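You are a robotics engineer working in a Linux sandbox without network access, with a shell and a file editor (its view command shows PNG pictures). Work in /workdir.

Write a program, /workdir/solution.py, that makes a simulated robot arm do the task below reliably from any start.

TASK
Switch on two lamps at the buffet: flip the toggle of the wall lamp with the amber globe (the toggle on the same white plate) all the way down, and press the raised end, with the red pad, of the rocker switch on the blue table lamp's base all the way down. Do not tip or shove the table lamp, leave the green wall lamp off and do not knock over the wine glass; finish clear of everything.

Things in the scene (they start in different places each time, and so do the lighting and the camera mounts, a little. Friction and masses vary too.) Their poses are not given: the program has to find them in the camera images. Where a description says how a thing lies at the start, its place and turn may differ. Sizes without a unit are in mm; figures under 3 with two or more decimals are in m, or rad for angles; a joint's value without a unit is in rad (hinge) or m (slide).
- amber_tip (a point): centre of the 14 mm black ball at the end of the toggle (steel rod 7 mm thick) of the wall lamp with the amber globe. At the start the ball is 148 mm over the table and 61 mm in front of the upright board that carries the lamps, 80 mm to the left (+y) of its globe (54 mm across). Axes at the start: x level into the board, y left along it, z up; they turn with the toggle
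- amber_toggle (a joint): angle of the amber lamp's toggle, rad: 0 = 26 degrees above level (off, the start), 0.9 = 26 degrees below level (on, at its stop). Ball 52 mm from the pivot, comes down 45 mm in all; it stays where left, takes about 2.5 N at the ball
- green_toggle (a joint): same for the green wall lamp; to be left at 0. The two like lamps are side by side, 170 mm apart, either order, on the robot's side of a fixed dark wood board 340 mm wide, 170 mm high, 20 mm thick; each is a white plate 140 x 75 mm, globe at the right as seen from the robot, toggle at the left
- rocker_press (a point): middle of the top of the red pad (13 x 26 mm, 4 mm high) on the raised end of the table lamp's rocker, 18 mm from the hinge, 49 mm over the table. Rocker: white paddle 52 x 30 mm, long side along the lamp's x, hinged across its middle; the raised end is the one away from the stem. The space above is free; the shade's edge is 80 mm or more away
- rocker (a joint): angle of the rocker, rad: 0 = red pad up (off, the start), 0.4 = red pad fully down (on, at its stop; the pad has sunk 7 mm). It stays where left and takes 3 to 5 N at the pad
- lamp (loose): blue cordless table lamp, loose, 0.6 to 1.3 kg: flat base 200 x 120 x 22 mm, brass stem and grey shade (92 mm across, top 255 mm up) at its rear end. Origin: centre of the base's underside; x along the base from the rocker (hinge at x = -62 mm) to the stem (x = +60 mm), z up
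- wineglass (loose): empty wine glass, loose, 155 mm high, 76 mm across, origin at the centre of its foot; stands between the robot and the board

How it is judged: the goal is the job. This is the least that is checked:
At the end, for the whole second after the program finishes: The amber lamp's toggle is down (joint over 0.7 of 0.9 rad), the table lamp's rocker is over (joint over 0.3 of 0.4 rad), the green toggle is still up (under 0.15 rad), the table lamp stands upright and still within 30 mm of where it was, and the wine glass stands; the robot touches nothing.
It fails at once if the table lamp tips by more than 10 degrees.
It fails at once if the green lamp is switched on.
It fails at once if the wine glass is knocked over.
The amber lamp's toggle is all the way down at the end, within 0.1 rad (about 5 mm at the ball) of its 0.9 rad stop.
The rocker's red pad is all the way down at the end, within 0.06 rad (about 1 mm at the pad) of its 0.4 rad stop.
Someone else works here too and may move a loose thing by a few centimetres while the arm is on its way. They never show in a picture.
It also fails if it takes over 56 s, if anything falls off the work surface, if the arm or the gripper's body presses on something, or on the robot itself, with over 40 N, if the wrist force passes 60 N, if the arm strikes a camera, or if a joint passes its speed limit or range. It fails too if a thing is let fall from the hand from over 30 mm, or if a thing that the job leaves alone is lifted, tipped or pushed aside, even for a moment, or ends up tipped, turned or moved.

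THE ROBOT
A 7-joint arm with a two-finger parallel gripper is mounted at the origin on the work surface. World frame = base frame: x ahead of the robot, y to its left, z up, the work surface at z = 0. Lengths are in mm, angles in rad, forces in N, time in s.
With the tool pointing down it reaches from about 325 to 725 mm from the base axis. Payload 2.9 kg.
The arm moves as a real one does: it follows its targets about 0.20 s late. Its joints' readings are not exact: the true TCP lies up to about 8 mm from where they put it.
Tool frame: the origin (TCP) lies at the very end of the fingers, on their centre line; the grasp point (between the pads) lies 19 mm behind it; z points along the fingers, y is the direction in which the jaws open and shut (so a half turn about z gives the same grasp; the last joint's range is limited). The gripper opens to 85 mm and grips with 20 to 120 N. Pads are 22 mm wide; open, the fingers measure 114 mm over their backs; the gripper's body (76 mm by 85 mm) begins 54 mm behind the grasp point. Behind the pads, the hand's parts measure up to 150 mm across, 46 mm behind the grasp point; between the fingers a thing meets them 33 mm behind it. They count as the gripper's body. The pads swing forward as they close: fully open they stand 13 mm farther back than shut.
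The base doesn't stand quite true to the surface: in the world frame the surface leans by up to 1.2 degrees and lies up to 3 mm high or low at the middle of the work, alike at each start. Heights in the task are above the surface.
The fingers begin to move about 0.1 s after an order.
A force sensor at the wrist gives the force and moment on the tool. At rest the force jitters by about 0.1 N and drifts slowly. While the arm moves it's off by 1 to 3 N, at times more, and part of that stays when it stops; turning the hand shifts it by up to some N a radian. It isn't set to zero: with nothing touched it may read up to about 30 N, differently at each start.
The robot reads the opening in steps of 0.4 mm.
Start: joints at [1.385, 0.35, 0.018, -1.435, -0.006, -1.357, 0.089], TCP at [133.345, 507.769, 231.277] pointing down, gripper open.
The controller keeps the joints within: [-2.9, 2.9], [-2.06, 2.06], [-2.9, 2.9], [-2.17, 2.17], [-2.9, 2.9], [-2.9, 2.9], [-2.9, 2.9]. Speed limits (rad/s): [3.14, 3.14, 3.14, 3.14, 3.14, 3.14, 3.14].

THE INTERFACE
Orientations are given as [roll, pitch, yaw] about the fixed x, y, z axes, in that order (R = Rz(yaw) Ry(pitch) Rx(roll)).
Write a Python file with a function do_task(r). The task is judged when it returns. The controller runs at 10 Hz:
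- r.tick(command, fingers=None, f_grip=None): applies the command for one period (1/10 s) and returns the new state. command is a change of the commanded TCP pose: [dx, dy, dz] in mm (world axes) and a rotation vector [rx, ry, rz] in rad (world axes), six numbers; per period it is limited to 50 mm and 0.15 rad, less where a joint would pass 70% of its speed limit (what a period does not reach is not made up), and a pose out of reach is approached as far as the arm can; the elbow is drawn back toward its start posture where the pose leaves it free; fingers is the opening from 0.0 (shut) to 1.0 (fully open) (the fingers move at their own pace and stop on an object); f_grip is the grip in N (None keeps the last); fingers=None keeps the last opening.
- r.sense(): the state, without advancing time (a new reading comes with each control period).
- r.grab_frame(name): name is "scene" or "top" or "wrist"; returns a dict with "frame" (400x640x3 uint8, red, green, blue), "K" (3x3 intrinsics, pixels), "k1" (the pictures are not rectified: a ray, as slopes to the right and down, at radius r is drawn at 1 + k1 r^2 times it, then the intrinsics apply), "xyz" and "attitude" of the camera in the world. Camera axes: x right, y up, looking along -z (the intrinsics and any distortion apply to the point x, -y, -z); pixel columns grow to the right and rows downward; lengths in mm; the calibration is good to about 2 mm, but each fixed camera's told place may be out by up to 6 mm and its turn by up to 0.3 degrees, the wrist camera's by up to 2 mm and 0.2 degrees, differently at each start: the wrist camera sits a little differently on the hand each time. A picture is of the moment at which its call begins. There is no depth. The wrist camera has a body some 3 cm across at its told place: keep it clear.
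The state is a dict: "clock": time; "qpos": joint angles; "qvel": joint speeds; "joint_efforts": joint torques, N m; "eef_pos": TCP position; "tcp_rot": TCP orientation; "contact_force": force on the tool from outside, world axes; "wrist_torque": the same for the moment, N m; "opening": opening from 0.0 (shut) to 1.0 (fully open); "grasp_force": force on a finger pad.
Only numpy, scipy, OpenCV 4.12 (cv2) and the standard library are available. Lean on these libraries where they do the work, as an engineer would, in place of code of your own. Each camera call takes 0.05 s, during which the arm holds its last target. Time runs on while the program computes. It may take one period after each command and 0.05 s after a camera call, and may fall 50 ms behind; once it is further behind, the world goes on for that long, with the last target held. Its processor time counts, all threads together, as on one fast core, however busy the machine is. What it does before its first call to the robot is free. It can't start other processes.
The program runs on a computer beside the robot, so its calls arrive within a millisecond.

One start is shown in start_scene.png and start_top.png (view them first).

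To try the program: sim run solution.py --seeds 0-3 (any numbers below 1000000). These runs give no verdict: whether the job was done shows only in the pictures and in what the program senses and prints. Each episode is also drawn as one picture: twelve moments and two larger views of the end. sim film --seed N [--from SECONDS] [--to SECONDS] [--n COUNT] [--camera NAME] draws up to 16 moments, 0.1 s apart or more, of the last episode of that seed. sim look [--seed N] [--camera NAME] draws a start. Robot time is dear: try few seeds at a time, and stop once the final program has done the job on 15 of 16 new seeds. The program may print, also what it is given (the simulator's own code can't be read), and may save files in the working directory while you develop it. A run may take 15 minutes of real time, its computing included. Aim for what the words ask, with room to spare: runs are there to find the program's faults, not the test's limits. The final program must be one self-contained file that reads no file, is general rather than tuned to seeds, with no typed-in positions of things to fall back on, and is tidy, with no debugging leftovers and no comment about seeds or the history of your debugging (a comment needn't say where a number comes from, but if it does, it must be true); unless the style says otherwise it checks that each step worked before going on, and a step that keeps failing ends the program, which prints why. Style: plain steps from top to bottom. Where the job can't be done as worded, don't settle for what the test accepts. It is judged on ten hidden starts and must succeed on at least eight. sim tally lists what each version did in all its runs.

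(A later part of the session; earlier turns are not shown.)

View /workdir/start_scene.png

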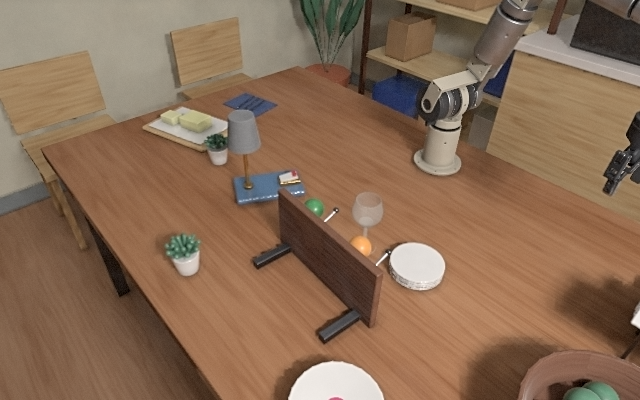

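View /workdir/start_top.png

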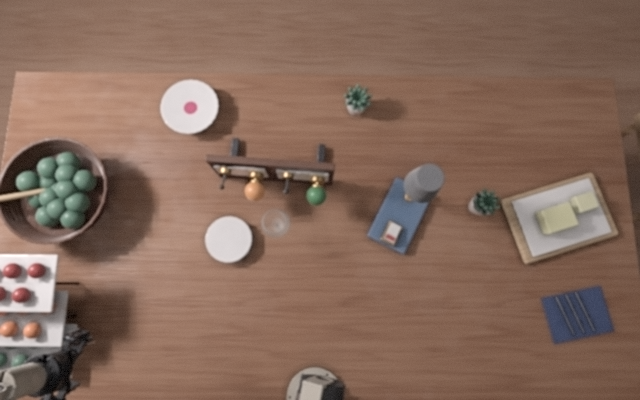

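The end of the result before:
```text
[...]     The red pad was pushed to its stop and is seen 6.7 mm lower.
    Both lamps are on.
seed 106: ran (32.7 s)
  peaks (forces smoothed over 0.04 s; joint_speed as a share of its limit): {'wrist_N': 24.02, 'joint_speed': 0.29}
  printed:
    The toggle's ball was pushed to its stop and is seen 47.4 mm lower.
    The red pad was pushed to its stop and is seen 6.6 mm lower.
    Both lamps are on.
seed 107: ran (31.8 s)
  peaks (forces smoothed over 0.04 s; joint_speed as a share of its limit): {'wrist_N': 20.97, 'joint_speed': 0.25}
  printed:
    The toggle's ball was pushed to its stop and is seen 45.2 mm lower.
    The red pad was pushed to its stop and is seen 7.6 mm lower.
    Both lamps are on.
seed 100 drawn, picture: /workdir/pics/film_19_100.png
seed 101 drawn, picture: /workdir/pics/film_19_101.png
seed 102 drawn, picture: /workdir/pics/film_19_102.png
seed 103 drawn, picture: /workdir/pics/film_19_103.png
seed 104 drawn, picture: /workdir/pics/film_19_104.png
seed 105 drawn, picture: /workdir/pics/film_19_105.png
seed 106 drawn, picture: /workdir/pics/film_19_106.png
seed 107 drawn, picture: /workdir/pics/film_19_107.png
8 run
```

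```bash
cd /workdir; sim film --seed 105 --from 7.3 --to 11.5 --n 12 --camera scene;  sim film --seed 103 --from 6.9 --to 8.0 --n 12 --camera wrist
```

```text
picture: /workdir/pics/part_0_105.png
picture: /workdir/pics/part_1_103.png
```

View /workdir/pics/part_0_105.png

View /workdir/pics/part_1_103.png

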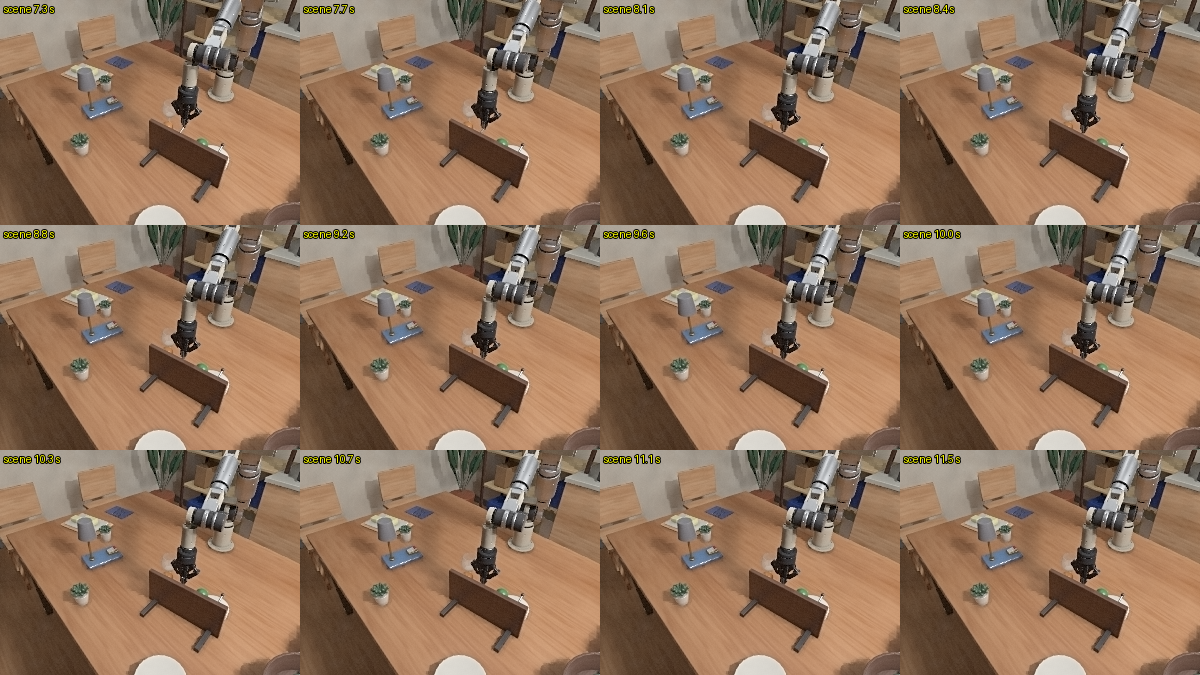

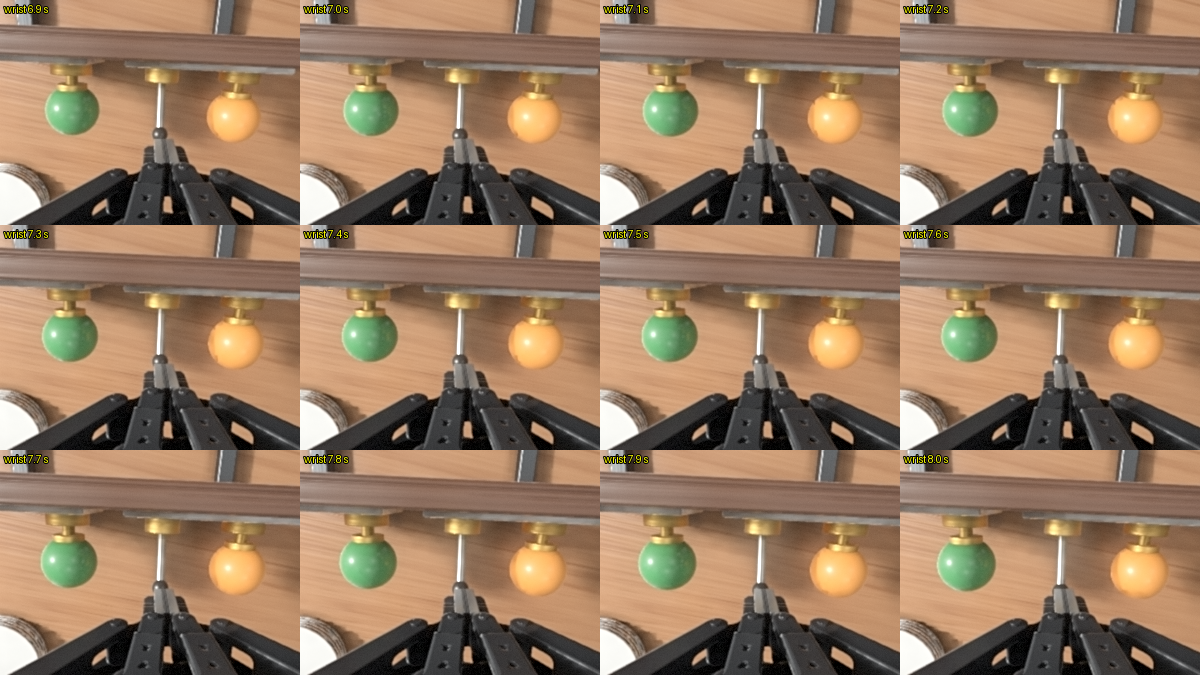

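```bash
cd /workdir; sim film --seed 105 --from 7.6 --to 8.4 --n 4 --camera top; sim look --seed 105 --camera top; sim run solution.py --seeds 108-115
```

```text
picture: /workdir/pics/part_2_105.png
picture: /workdir/pics/look_47.png
seed 108: ran (31.16 s, 0.06 s of it while the program computed)
  peaks (forces smoothed over 0.04 s; joint_speed as a share of its limit): {'wrist_N': 21.59, 'joint_speed': 0.19}
  printed:
    The toggle's ball was pushed to its stop and is seen 46.1 mm lower.
    The red pad was pushed to its stop and is seen 8.1 mm lower.
    Both lamps are on.
seed 109: ran (32.45 s, 0.05 s of it while the program computed)
  peaks (forces smoothed over 0.04 s; joint_speed as a share of its limit): {'wrist_N': 21.25, 'joint_speed': 0.2}
  printed:
    The toggle's ball was pushed to its stop and is seen 46.1 mm lower.
    The red pad was pushed to its stop and is seen 6.9 mm lower.
    Both lamps are on.
seed 110: ran (33.3 s)
  peaks (forces smoothed over 0.04 s; joint_speed as a share of its limit): {'wrist_N': 21.97, 'joint_speed': 0.28}
  printed:
    The toggle's ball was pushed to its stop and is seen 46.1 mm lower.
    The red pad was pushed to its stop and is seen 6.8 mm lower.
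    Both lamps are on.
seed 111: ran (32.35 s, 0.05 s of it while the program computed)
  peaks (forces smoothed over 0.04 s; joint_speed as a share of its limit): {'wrist_N': 23.44, 'joint_speed': 0.23}
  printed:
    The toggle's ball was pushed to its stop and is seen 46.2 mm lower.
    The red pad was pushed to its stop and is seen 6.2 mm lower.
    Both lamps are on.
seed 112: ran (32.7 s)
  peaks (forces smoothed over 0.04 s; joint_speed as a share of its limit): {'wrist_N': 22.43, 'joint_speed': 0.3}
  printed:
    The toggle's ball was pushed to its stop and is seen 44.6 mm lower.
    The red pad was pushed to its stop and is seen 6.0 mm lower.
    Both lamps are on.
seed 113: ran (32.3 s)
  peaks (forces smoothed over 0.04 s; joint_speed as a share of its limit): {'wrist_N': 24.87, 'joint_speed': 0.22}
  printed:
    The toggle's ball was pushed to its stop and is seen 45.0 mm lower.
    The red pad was pushed to its stop and is seen 6.6 mm lower.
    Both lamps are on.
seed 114: ran (32.15 s, 0.05 s of it while the program computed)
  peaks (forces smoothed over 0.04 s; joint_speed as a share of its limit): {'wrist_N': 23.54, 'joint_speed': 0.27}
  printed:
    The toggle's ball was pushed to its stop and is seen 46.3 mm lower.
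    The red pad was pushed to its stop and is seen 7.3 mm lower.
    Both lamps are on.
seed 115: ran (31.7 s)
  peaks (forces smoothed over 0.04 s; joint_speed as a share of its limit): {'wrist_N': 23.74, 'joint_speed': 0.24}
  printed:
    The toggle's ball was pushed to its stop and is seen 45.9 mm lower.
    The red pad was pushed to its stop and is seen 7.2 mm lower.
    Both lamps are on.
seed 108 drawn, picture: /workdir/pics/film_27_108.png
seed 109 drawn, picture: /workdir/pics/film_27_109.png
seed 110 drawn, picture: /workdir/pics/film_27_110.png
seed 111 drawn, picture: /workdir/pics/film_27_111.png
seed 112 drawn, picture: /workdir/pics/film_27_112.png
seed 113 drawn, picture: /workdir/pics/film_27_113.png
seed 114 drawn, picture: /workdir/pics/film_27_114.png
seed 115 drawn, picture: /workdir/pics/film_27_115.png
8 run
```

```bash
cd /workdir; python3 - <<'E'
import cv2,numpy as np,glob
t=[]
for s in range(100,116):
    im=cv2.imread(glob.glob(f'pics/film_*_{s}.png')[0]); b=im[675:]
    c=np.hstack([cv2.resize(b[:,:600],(400,300)),cv2.resize(b[60:330,700:1060],(400,300))]); cv2.putText(c,str(s),(340,290),0,.8,(255,255,255),2); t.append(c)
cv2.imwrite('m.png',np.vstack([np.hstack(t[i:i+2]) for i in range(0,16,2)]))
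a=cv2.imread('pics/part_2_105.png'); b=cv2.imread('pics/look_47.png')
w=max(a.shape[1],b.shape[1]); P=lambda x:np.pad(x,((0,0),(0,w-x.shape[1]),(0,0)))
cv2.imwrite('m2.png',np.vstack([P(a),P(b)]))
E
sim tally; cat solution.py
```

View /workdir/m.png

View /workdir/m2.png

```text
version 1, dev/p0.py: 1 runs, on seeds 0; peak wrist force 1 N, highest fall 0 mm, largest shift of a thing to be left alone 0 mm
version 2, dev/p1.py: 2 runs, on seeds 5,12; peak wrist force 0 N, highest fall 0 mm, largest shift of a thing to be left alone 0 mm
version 3, dev/p1.py: 2 runs, on seeds 5,12; peak wrist force 2 N, highest fall 0 mm, largest shift of a thing to be left alone 0 mm
version 4, dev/t.py: 2 runs, on seeds 5,35; peak wrist force 22 N, highest fall 0 mm, largest shift of a thing to be left alone 0 mm
version 5, dev/t.py: 4 runs, on seeds 5,17,36,38; peak wrist force 24 N, highest fall 0 mm, largest shift of a thing to be left alone 0 mm
version 6, solution.py as it stands: 16 runs, on seeds 100-115; peak wrist force 25 N, highest fall 0 mm, largest shift of a thing to be left alone 0 mm
"""Switch on the amber wall lamp and the blue table lamp with the shut fingertips.

The top camera gives rough places. Each switch is then measured from two wrist
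camera views, pushed down until the wrist feels its stop, and measured
again to confirm that it went over. Units: mm, rad, N, s.
"""
import cv2
import numpy as np
from scipy.spatial.transform import Rotation

# The things; _Z is the height of a centre, _TOP that of the highest point
GLOBE_Z, GLOBE_RADIUS, GLOBE_SPACING, GLOBE_TO_BALL = 125.0, 27.0, 170.0, 80.0
BALL_Z, BALL_RADIUS, BALL_TRAVEL, BALL_TO_BOARD = 148.0, 7.0, 45.0, 61.0
BOARD_WIDTH, BOARD_THICKNESS, BOARD_TOP = 340.0, 20.0, 170.0
PAD_Z, PAD_AREA, PAD_TRAVEL, PAD_TO_STEM = 49.0, 13.0 * 26.0, 7.0, 140.0
PAD_SWING = 0.5       # the pad moves away from the stem by this share of its drop
SHADE_RADIUS, SHADE_TOP = 46.0, 255.0
GLASS_RADIUS, GLASS_TOP, BOWL_Z = 38.0, 155.0, 130.0
PLANT_Z, PLANT_TOP = 90.0, 150.0

# What sticks out of the hand (two finger linkages, the camera), as discs:
# tool x, tool y, radius, lowest height while it presses the rocker
CAMERA_AHEAD = 68.0
HAND_PARTS = np.array([[0, 50, 25, 90], [0, -50, 25, 90], [CAMERA_AHEAD, -10, 22, 165]])

# The motion
TRAVEL_Z = 310.0      # fingertips over the shade, the tallest thing on the way
OVERLOOK_Z = 230.0    # fingertips over the board and the glass
EASY_REACH = 670.0    # from the base axis, at either of these heights
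STOP_FORCE = 14.0     # well over what either switch takes
LAST_START = 38.0     # no time for a further try after this
TRIES = 4

UP = np.array([0.0, 0.0, 1.0])
CAMERA_AXES = np.array([1.0, -1.0, -1.0])


class Failed(Exception):
    """A step did not work."""


def heading(yaw):
    return np.array([np.cos(yaw), np.sin(yaw), 0.0])


def at_height(point, z):
    return np.array([point[0], point[1], z])


# ---------------------------------------------------------------- pictures

class PlanView:
    """A camera picture redrawn as a square map of the level plane through `centre`."""

    def __init__(self, shot, centre, half_width, step):
        self.eye, self.step = np.array(shot["xyz"], float), step
        self.corner = centre - [half_width, half_width, 0]
        size = int(2 * half_width / step) + 1
        self.points = np.zeros((size, size, 3), np.float32)
        self.points[..., 1], self.points[..., 0] = np.mgrid[:size, :size] * step
        self.points += self.corner
        axes = Rotation.from_euler("xyz", shot["attitude"]).as_matrix() * CAMERA_AXES
        local = (self.points - self.eye) @ axes
        slopes = local[..., :2] / local[..., 2:]
        slopes *= 1 + shot["k1"] * (slopes ** 2).sum(axis=2, keepdims=True)
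        K = np.asarray(shot["K"])
        pixels = (slopes * np.diag(K)[:2] + K[:2, 2]).astype(np.float32)
        image = cv2.remap(shot["frame"], pixels, None, cv2.INTER_LINEAR)
        self.red, self.green, self.blue = cv2.split(image.astype(np.float32))

    def point(self, column, row):
        return self.corner + [column * self.step, row * self.step, 0]

    def peak(self, score):
        """The highest value of a score map, and its place in the world."""
        _, best, _, place = cv2.minMaxLoc(score)
        return best, self.point(*place)

    def smooth(self, layer, sigma):
        return cv2.GaussianBlur(layer, (0, 0), sigma / self.step)

    def disc(self, radius):
        size = 2 * int(radius / self.step) + 1
        return cv2.getStructuringElement(cv2.MORPH_ELLIPSE, (size, size))

    def match(self, layer, pattern):
        return np.pad(cv2.matchTemplate(layer, pattern, cv2.TM_CCOEFF_NORMED), len(pattern) // 2)

    def distance_to(self, point):
        return np.linalg.norm(self.points[..., :2] - point[:2], axis=2)

    def blobs(self, mask, least_area):
        """Outlines of the mask's patches that cover at least `least_area` square mm."""
        outlines, _ = cv2.findContours(mask.astype(np.uint8), cv2.RETR_EXTERNAL, cv2.CHAIN_APPROX_NONE)
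        return [o for o in outlines if cv2.contourArea(o) * self.step ** 2 >= least_area]

    def centroid(self, shape):
        m = cv2.moments(shape)
        return self.point(m["m10"] / m["m00"], m["m01"] / m["m00"])


def table_map(shot, z):
    """A map of the table ahead of the robot, and the mask of what lies within reach."""
    view = PlanView(shot, np.array([500.0, 0.0, z]), 570, 3.0)
    return view, (view.distance_to(np.zeros(2)) < 760) & (view.points[..., 0] > 200)


def find_globes(shot):
    """The amber and the green globe: the best pair of round patches at the right spacing."""
    view, in_reach = table_map(shot, GLOBE_Z)
    greenness = view.smooth(view.green - np.maximum(view.red, view.blue), 10) * in_reach
    warmth = view.smooth(view.red - view.blue, 8)
    warmth -= view.smooth(warmth, 30)
    pairs = []
    for _ in range(3):
        green_score, green = view.peak(greenness)
        distance = view.distance_to(green)
        amber_score, amber = view.peak(warmth * (abs(distance - GLOBE_SPACING) < 15))
        pairs.append((min(green_score, amber_score), amber, green))
        greenness[distance < 2 * GLOBE_RADIUS] = 0
    score, amber, green = max(pairs, key=lambda pair: pair[0])
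    if score < 6:
        raise Failed("the two globes are not in the top picture")
    return amber, green


def find_table_lamp(shot):
    """Rough place of the red pad (the reddest spot on a blue base) and the lamp's yaw."""
    view, in_reach = table_map(shot, PAD_Z)
    redness = view.smooth(view.red - 2 * view.green + view.blue, 3)
    found = []
    for base in view.blobs((view.blue > 1.1 * view.red) & in_reach, 6000):
        inside = np.zeros(redness.shape, np.uint8)
        cv2.fillConvexPoly(inside, cv2.convexHull(base), 1)
        score, pad = view.peak(redness * cv2.dilate(inside, view.disc(8)))
        along = view.centroid(inside) - pad
        found.append((score, pad, np.arctan2(along[1], along[0])))
    if not found:
        raise Failed("the blue table lamp is not in the top picture")
    return max(found, key=lambda lamp: lamp[0])[1:]


def find_glass(shot):
    """The glass's bowl: a disc of its size through which the wood looks washed out."""
    view, in_reach = table_map(shot, BOWL_Z)
    colour = (view.red - view.green) / (view.red + 1)
    colour /= np.median(colour[in_reach])
    see_through = view.smooth(colour, 12) > 0.15
    pattern = 1 - np.pad(view.disc(GLASS_RADIUS), 4).astype(np.float32)
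    score, glass = view.peak(view.match(np.clip(colour, 0.6, 1.1), pattern) * see_through * in_reach)
    if score < 0.4:
        raise Failed("the wine glass is not in the top picture")
    return glass


def find_plants(shot):
    """Discs (x, y, radius, top) round the green things on the table."""
    view, _ = table_map(shot, PLANT_Z)
    discs = []
    for outline in view.blobs(view.smooth(view.green - np.maximum(view.red, view.blue), 5) > 0, 1000):
        centre, radius = cv2.minEnclosingCircle(outline)
        discs.append([*view.point(*centre)[:2], radius * view.step, PLANT_TOP])
    return discs


def sight_ball(shot, guess):
    """The line of sight (camera, point on it) to the black ball near `guess`."""
    view = PlanView(shot, guess, 36, 0.3)
    backdrop = view.red + 2 * abs(view.red - view.blue)   # high on all that is coloured or white
    no_glints = cv2.morphologyEx(backdrop, cv2.MORPH_OPEN, view.disc(3.5))
    pattern = 1 - np.pad(view.disc(BALL_RADIUS), 10).astype(np.float32)
    score, ball = view.peak(view.match(np.log(no_glints + 20), pattern))
    if score < 0.6:
        raise Failed("the toggle's ball is not where it should be")
    return view.eye, ball


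def sight_pad(shot, guess):
    """The line of sight to the red pad near `guess`, and the lamp's yaw."""
    view = PlanView(shot, guess, 80, 0.5)
    red = (view.red - 2 * view.green + view.blue > 0.28 * view.red) & (view.red > 50)
    pads = view.blobs(red, 0.6 * PAD_AREA)
    base = (view.blue > 1.1 * view.red).astype(np.uint8)
    if len(pads) != 1 or not base.any():
        raise Failed("the red pad is not where it should be")
    pad = view.centroid(pads[0])
    m = cv2.moments(pads[0])
    yaw = 0.5 * np.arctan2(2 * m["mu11"], m["mu20"] - m["mu02"]) + np.pi / 2
    if heading(yaw) @ (view.centroid(base) - pad) < 0:
        yaw -= np.pi
    return (view.eye, pad), yaw


def triangulate(*sights):
    """The point where the lines of sight meet."""
    eyes = np.array([eye for eye, _ in sights])
    rays = np.array([point - eye for eye, point in sights])
    rays /= np.linalg.norm(rays, axis=1, keepdims=True)
    across = np.eye(3) - rays[:, :, None] * rays[:, None, :]
    point = np.linalg.solve(across.sum(axis=0), np.einsum("nij,nj->i", across, eyes))
    if np.linalg.norm(np.einsum("nij,nj->ni", across, point - eyes), axis=1).max() > 2.0:
        raise Failed("the two views disagree, so the thing has moved")
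    return point


# ---------------------------------------------------------------- motion

class Arm:
    """Moves the shut hand, pointing down, and keeps track of the commanded pose."""

    def __init__(self, r):
        self.r = r
        state = r.sense()
        self.place = np.array(state["eef_pos"], float)
        self.turn = Rotation.from_euler("xyz", state["tcp_rot"])
        self.yaw = state["tcp_rot"][2]

    def step(self, shift=(0, 0, 0), turn=(0, 0, 0)):
        self.place = self.place + shift
        self.turn = Rotation.from_rotvec(turn) * self.turn
        return self.r.tick([*shift, *turn], fingers=0.0, f_grip=60)

    def wait(self, periods):
        return [self.step() for _ in range(periods)]

    def glide(self, place, yaw=None):
        """A straight move with a smooth start and stop."""
        yaw = self.yaw if yaw is None else yaw
        shift, spin = place - self.place, yaw - self.yaw
        level = (Rotation.from_euler("xyz", [np.pi, 0, self.yaw]) * self.turn.inv()).as_rotvec()
        distance = np.linalg.norm(shift)
        periods = int(np.ceil(max(distance / 22, 0.8 * np.sqrt(distance), abs(spin) / 0.08, 2)))
        for share in np.diff(0.5 - 0.5 * np.cos(np.linspace(0, np.pi, periods + 1))):
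            self.step(share * shift, share * (spin * UP + level))
        self.yaw = yaw

    def move(self, place, yaw=None):
        """Glide, come to rest and check that the hand has arrived."""
        self.glide(place, yaw)
        for _ in range(3):
            reached = np.array(self.wait(4)[-1]["eef_pos"])
            if np.linalg.norm(reached - place) < 5:
                return
            self.place = reached
            self.glide(place)
        raise Failed(f"the hand does not reach {np.round(place)}")

    def rise(self, z):
        if self.place[2] < z - 1:
            self.glide(at_height(self.place, z))

    def photo(self, place, yaw=None):
        self.move(place, yaw)
        return self.r.grab_frame("wrist")

    def push(self, direction, stop_z):
        """Go down along `direction` until the wrist feels a stop (due at `stop_z`), then ease off."""
        free = np.mean([state["contact_force"] for state in self.wait(3)], axis=0)
        stopped = False
        while not stopped and self.place[2] > stop_z - 15:
            state = self.step(direction * np.clip((self.place[2] - stop_z - 6) / 4, 0.6, 4.0))
            force = state["contact_force"] - free
            stopped = force[2] > STOP_FORCE or np.linalg.norm(force) > 1.5 * STOP_FORCE
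        self.wait(2)
        for _ in range(6):
            self.step(2 * UP)
        if not stopped:
            raise Failed("the fingers met no stop")


def camera_over(point, yaw, z):
    """The TCP place at height z that puts the wrist camera over `point`, as far as reach allows."""
    place = (point - CAMERA_AHEAD * heading(yaw))[:2]
    return at_height(place * min(1, EASY_REACH / np.linalg.norm(place)), z)


def roomiest_yaw(pad, lamp_yaw, obstacles):
    """The hand's yaw at the pad that keeps it and its camera clearest of the things around."""
    stem = pad + PAD_TO_STEM * heading(lamp_yaw)
    things = np.array([*obstacles, [stem[0], stem[1], SHADE_RADIUS, SHADE_TOP]])
    may_meet = HAND_PARTS[:, 3:] < things[:, 3]

    def room(yaw):
        parts = pad + HAND_PARTS[:, :2] @ [heading(yaw), heading(yaw - np.pi / 2)]
        distances = np.linalg.norm(parts[:, None, :2] - things[:, :2], axis=2)
        return (distances - HAND_PARTS[:, 2:3] - things[:, 2])[may_meet].min()

    # Among yaws with room to spare, take the one nearest to square with the pad.
    yaws = np.arctan2(pad[1], pad[0]) + np.linspace(-2.5, 2.5, 101)
    return max(yaws, key=lambda yaw: min(room(yaw), 60) - 4 * abs(yaw - lamp_yaw + np.pi / 2))


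# ---------------------------------------------------------------- the job

def survey(arm):
    """Rough places of both switches, and discs (x, y, radius, top) to keep clear of."""
    shot = arm.r.grab_frame("top")
    amber, green = find_globes(shot)
    pad, lamp_yaw = find_table_lamp(shot)
    glass = find_glass(shot)

    left = (amber - green) / np.linalg.norm(amber - green) * np.sign(amber[1] - green[1])
    board_yaw = np.arctan2(-left[0], left[1])
    ball = at_height(amber + GLOBE_TO_BALL * left, BALL_Z)
    board = (ball + green) / 2 + (BALL_TO_BOARD + BOARD_THICKNESS / 2) * heading(board_yaw)

    obstacles = [[*(board + along * left)[:2], BOARD_THICKNESS, BOARD_TOP]
                 for along in np.linspace(-BOARD_WIDTH / 2, BOARD_WIDTH / 2, 12)]
    obstacles += [[*globe[:2], GLOBE_RADIUS, GLOBE_Z + GLOBE_RADIUS] for globe in (amber, green)]
    obstacles += [[*glass[:2], GLASS_RADIUS, GLASS_TOP], *find_plants(shot)]
    return ball, board_yaw, pad, lamp_yaw, obstacles


def check_drop(name, heights, travel, tolerance):
    """`heights` are all the measured heights of a switch, the latest last."""
    drop = max(heights) - heights[-1]
    if drop < travel - tolerance:
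        raise Failed(f"the {name} came down only {drop:.1f} of {travel:.0f} mm")
    print(f"The {name} was pushed to its stop and is seen {drop:.1f} mm lower.")


def flip_toggle(arm, rough, board_yaw, heights):
    # Measure the ball from above and, at a slant, from over the push.
    overlook = camera_over(rough, board_yaw, OVERLOOK_Z)
    arm.glide(at_height(overlook, TRAVEL_Z), board_yaw)
    above = sight_ball(arm.photo(overlook), rough)
    hover = at_height(above[1], BALL_Z + 65)
    ball = triangulate(above, sight_ball(arm.photo(hover), above[1]))
    lowest_z = BALL_Z - BALL_TRAVEL - 15
    if not lowest_z < ball[2] < BALL_Z + 15:
        raise Failed("the ball is not at a toggle's height")
    heights.append(ball[2])

    # Push it to its stop; it swings 5 mm out from the board on the way.
    down_z = max(max(heights) - BALL_TRAVEL, lowest_z)
    arm.move(ball - 3 * heading(board_yaw) + 22 * UP)
    arm.push(-UP, down_z + BALL_RADIUS)

    # Measure it again from the same two places.
    arm.rise(hover[2])
    slanted = sight_ball(arm.photo(hover), at_height(ball, down_z))
    above = sight_ball(arm.photo(overlook), slanted[1])
    heights.append(triangulate(above, slanted)[2])
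    check_drop("toggle's ball", heights, BALL_TRAVEL, tolerance=4.0)


def press_rocker(arm, rough, lamp_yaw, obstacles, heights):
    # Find the pad from above; the lamp may have been moved since the survey.
    overlook_yaw = roomiest_yaw(rough, lamp_yaw, obstacles)
    overlook = camera_over(rough, overlook_yaw, TRAVEL_Z)
    above, lamp_yaw = sight_pad(arm.photo(overlook, overlook_yaw), rough)
    pad = above[1]

    # Come down over it in two stages, making sure that it has stayed put.
    arm.glide(at_height(pad, TRAVEL_Z), roomiest_yaw(pad, lamp_yaw, obstacles))
    for z in (GLASS_TOP + 25, PAD_Z + 65):
        hover = at_height(pad, z)
        slanted, lamp_yaw = sight_pad(arm.photo(hover), pad)
        if np.linalg.norm(slanted[1] - pad) > 9:
            raise Failed("the table lamp has been moved")
    pad = triangulate(above, slanted)
    heights.append(pad[2])

    # Press it to its stop, following its swing so as not to shove the lamp.
    arm.move(pad + 3 * heading(lamp_yaw) + 13 * UP)
    arm.push(-UP - PAD_SWING * heading(lamp_yaw), pad[2] - PAD_TRAVEL)

    # Measure it again from the same two places.
    arm.rise(hover[2])
    slanted, _ = sight_pad(arm.photo(hover), pad)
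    arm.rise(TRAVEL_Z)
    above, _ = sight_pad(arm.photo(overlook, overlook_yaw), pad)
    heights.append(triangulate(above, slanted)[2])
    check_drop("red pad", heights, PAD_TRAVEL, tolerance=3.5)


def with_retries(step, arm, *arguments):
    """Do a step, repeating it if it fails; the hand ends at travel height either way."""
    for _ in range(TRIES):
        try:
            return step(arm, *arguments)
        except Failed as reason:
            print(f"{step.__name__}: {reason}")
        finally:
            arm.rise(TRAVEL_Z)
        if arm.r.sense()["clock"] > LAST_START:
            break
    raise Failed(f"{step.__name__} kept failing")


def do_task(r):
    arm = Arm(r)
    ball_heights, pad_heights = [], []
    try:
        # 1. Survey the table from the top camera while the arm is out of the way.
        ball, board_yaw, pad, lamp_yaw, obstacles = with_retries(survey, arm)
        # 2. Flip the amber lamp's toggle.
        with_retries(flip_toggle, arm, ball, board_yaw, ball_heights)
        # 3. Press the table lamp's rocker.
        with_retries(press_rocker, arm, pad, lamp_yaw, obstacles, pad_heights)
        print("Both lamps are on.")
    except Failed as reason:
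        print(f"Stopped: {reason}.")
    # 4. Come to rest above everything.
    arm.wait(4)
```

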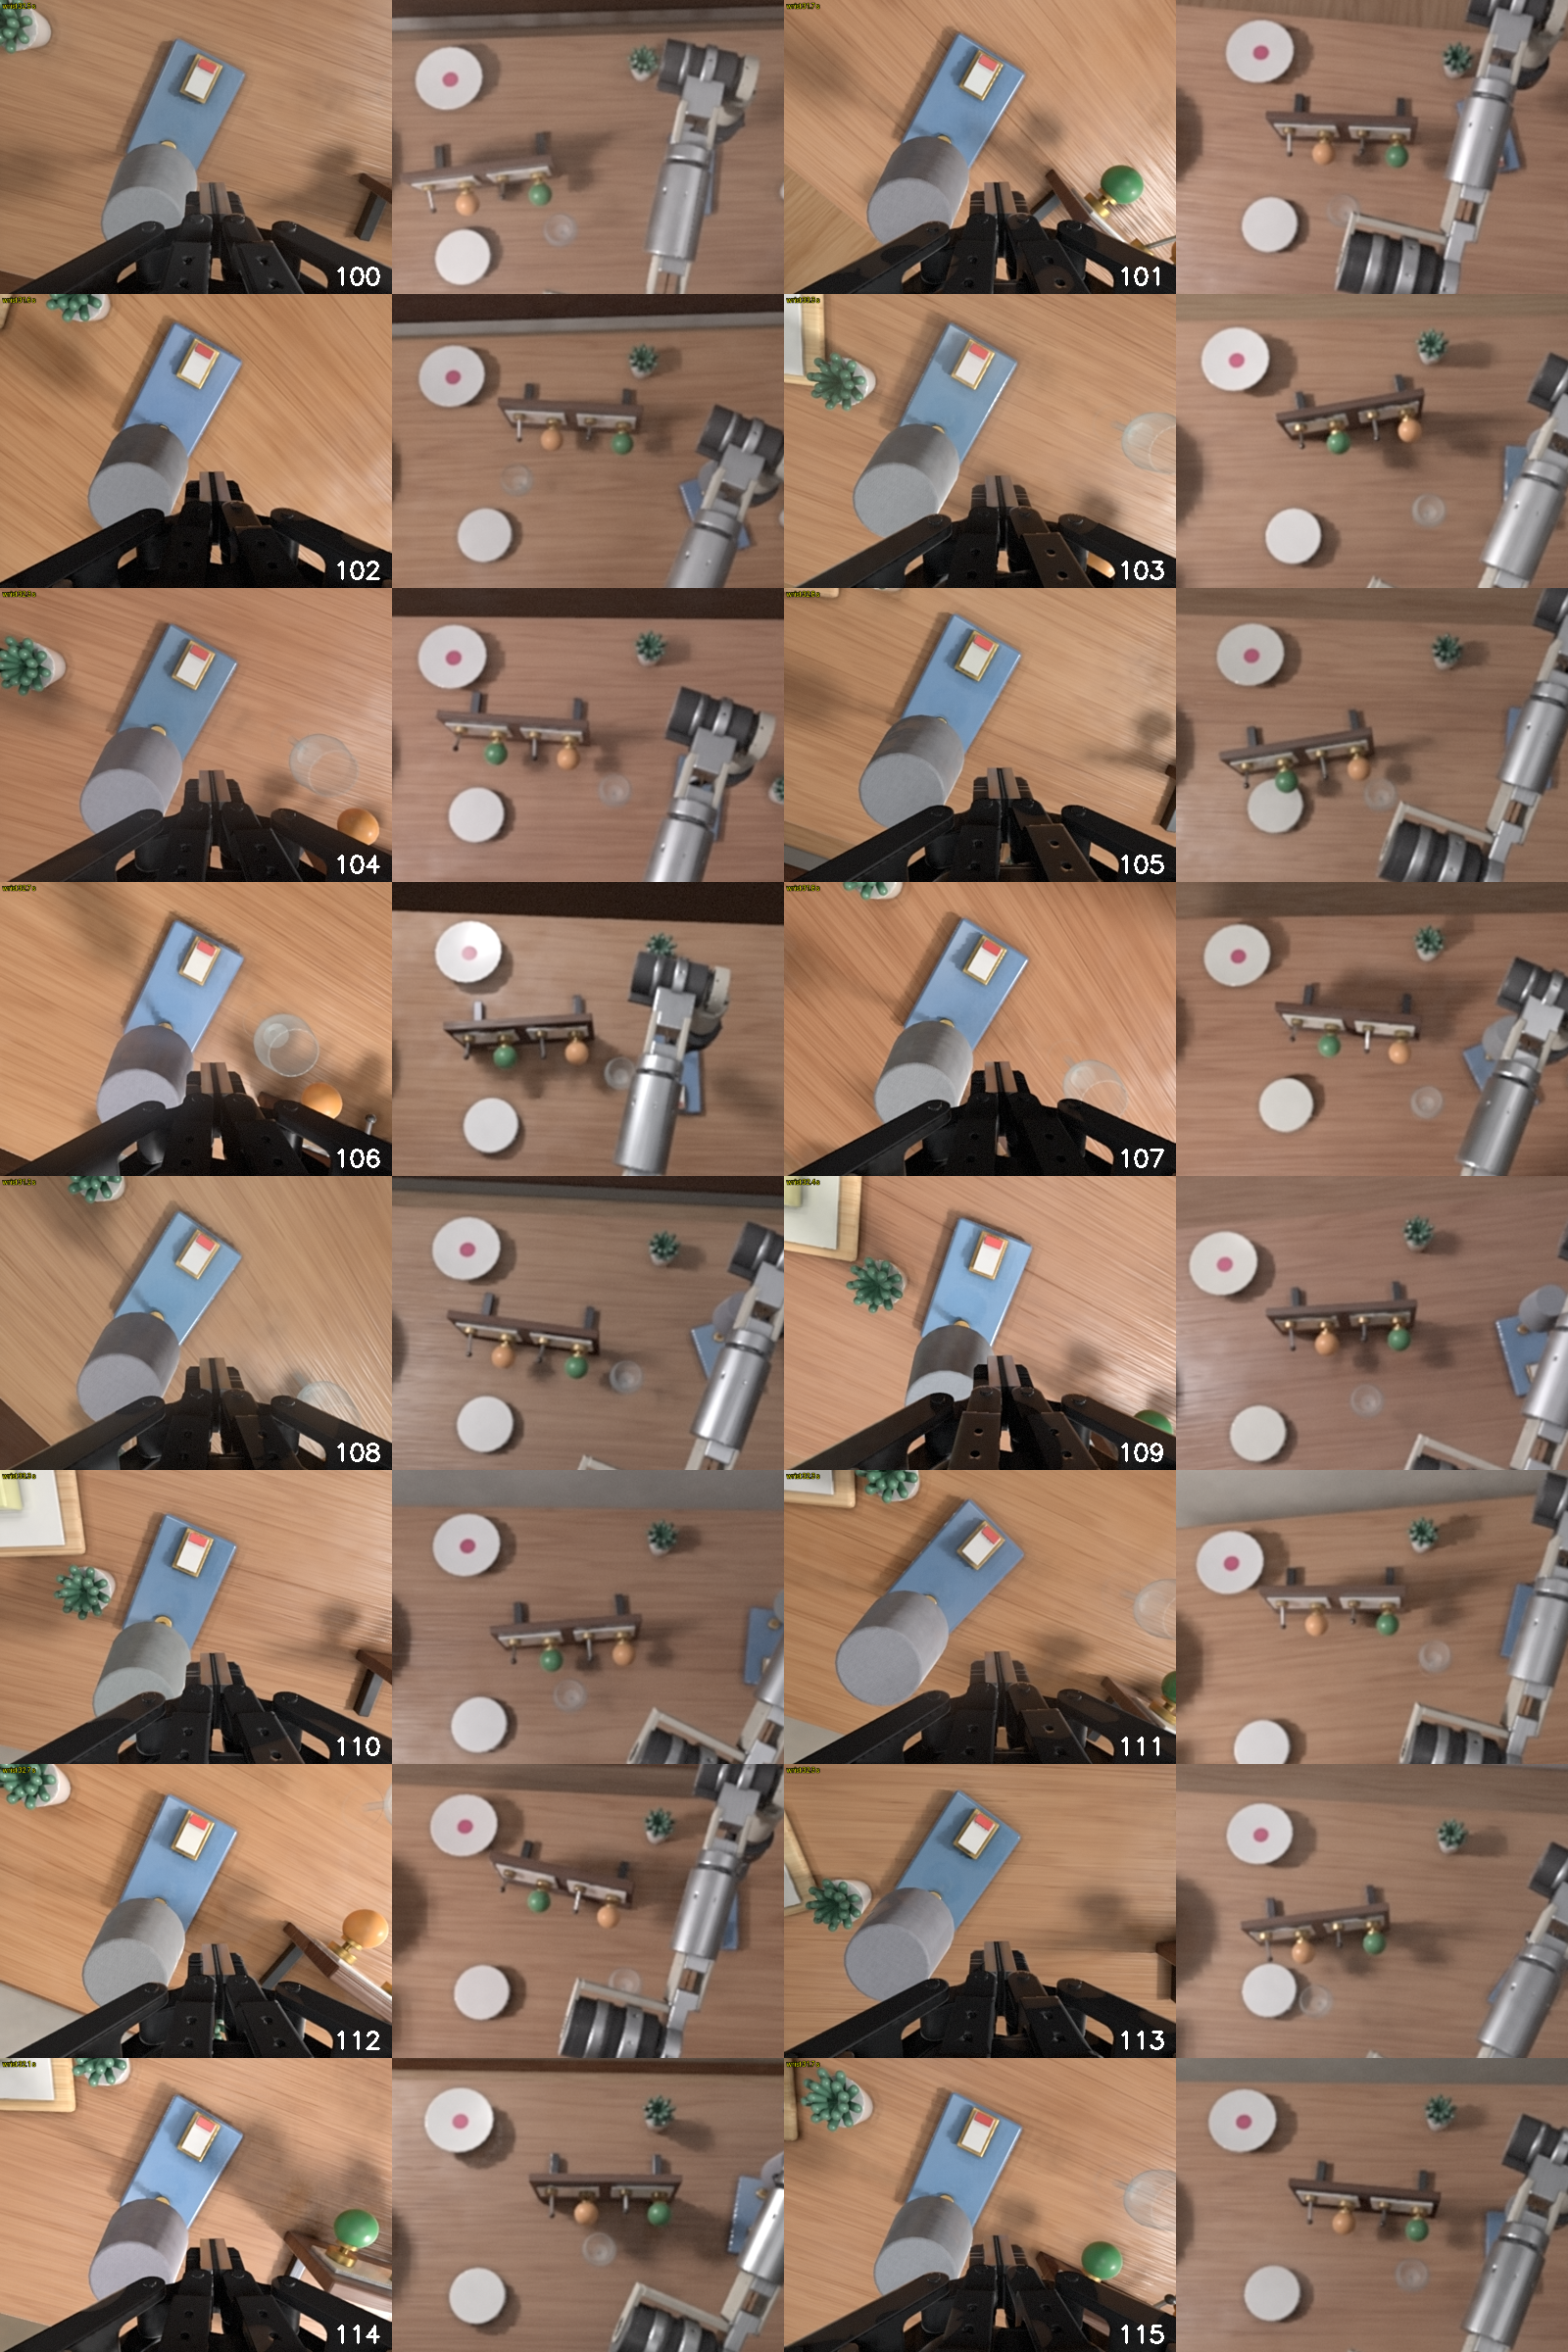

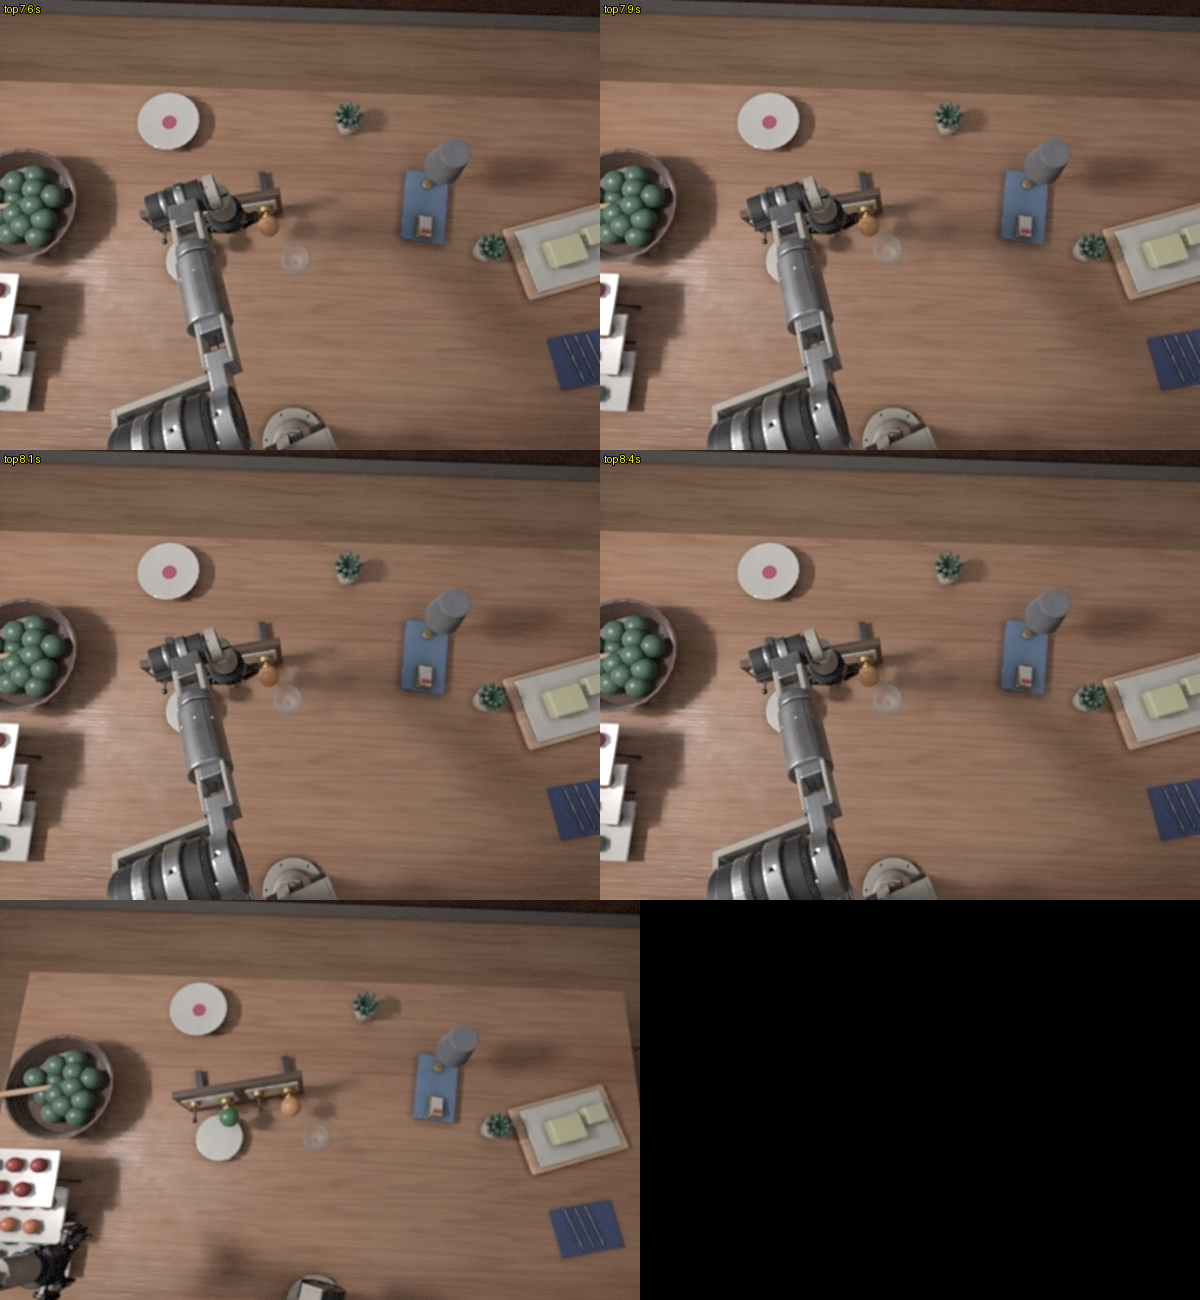

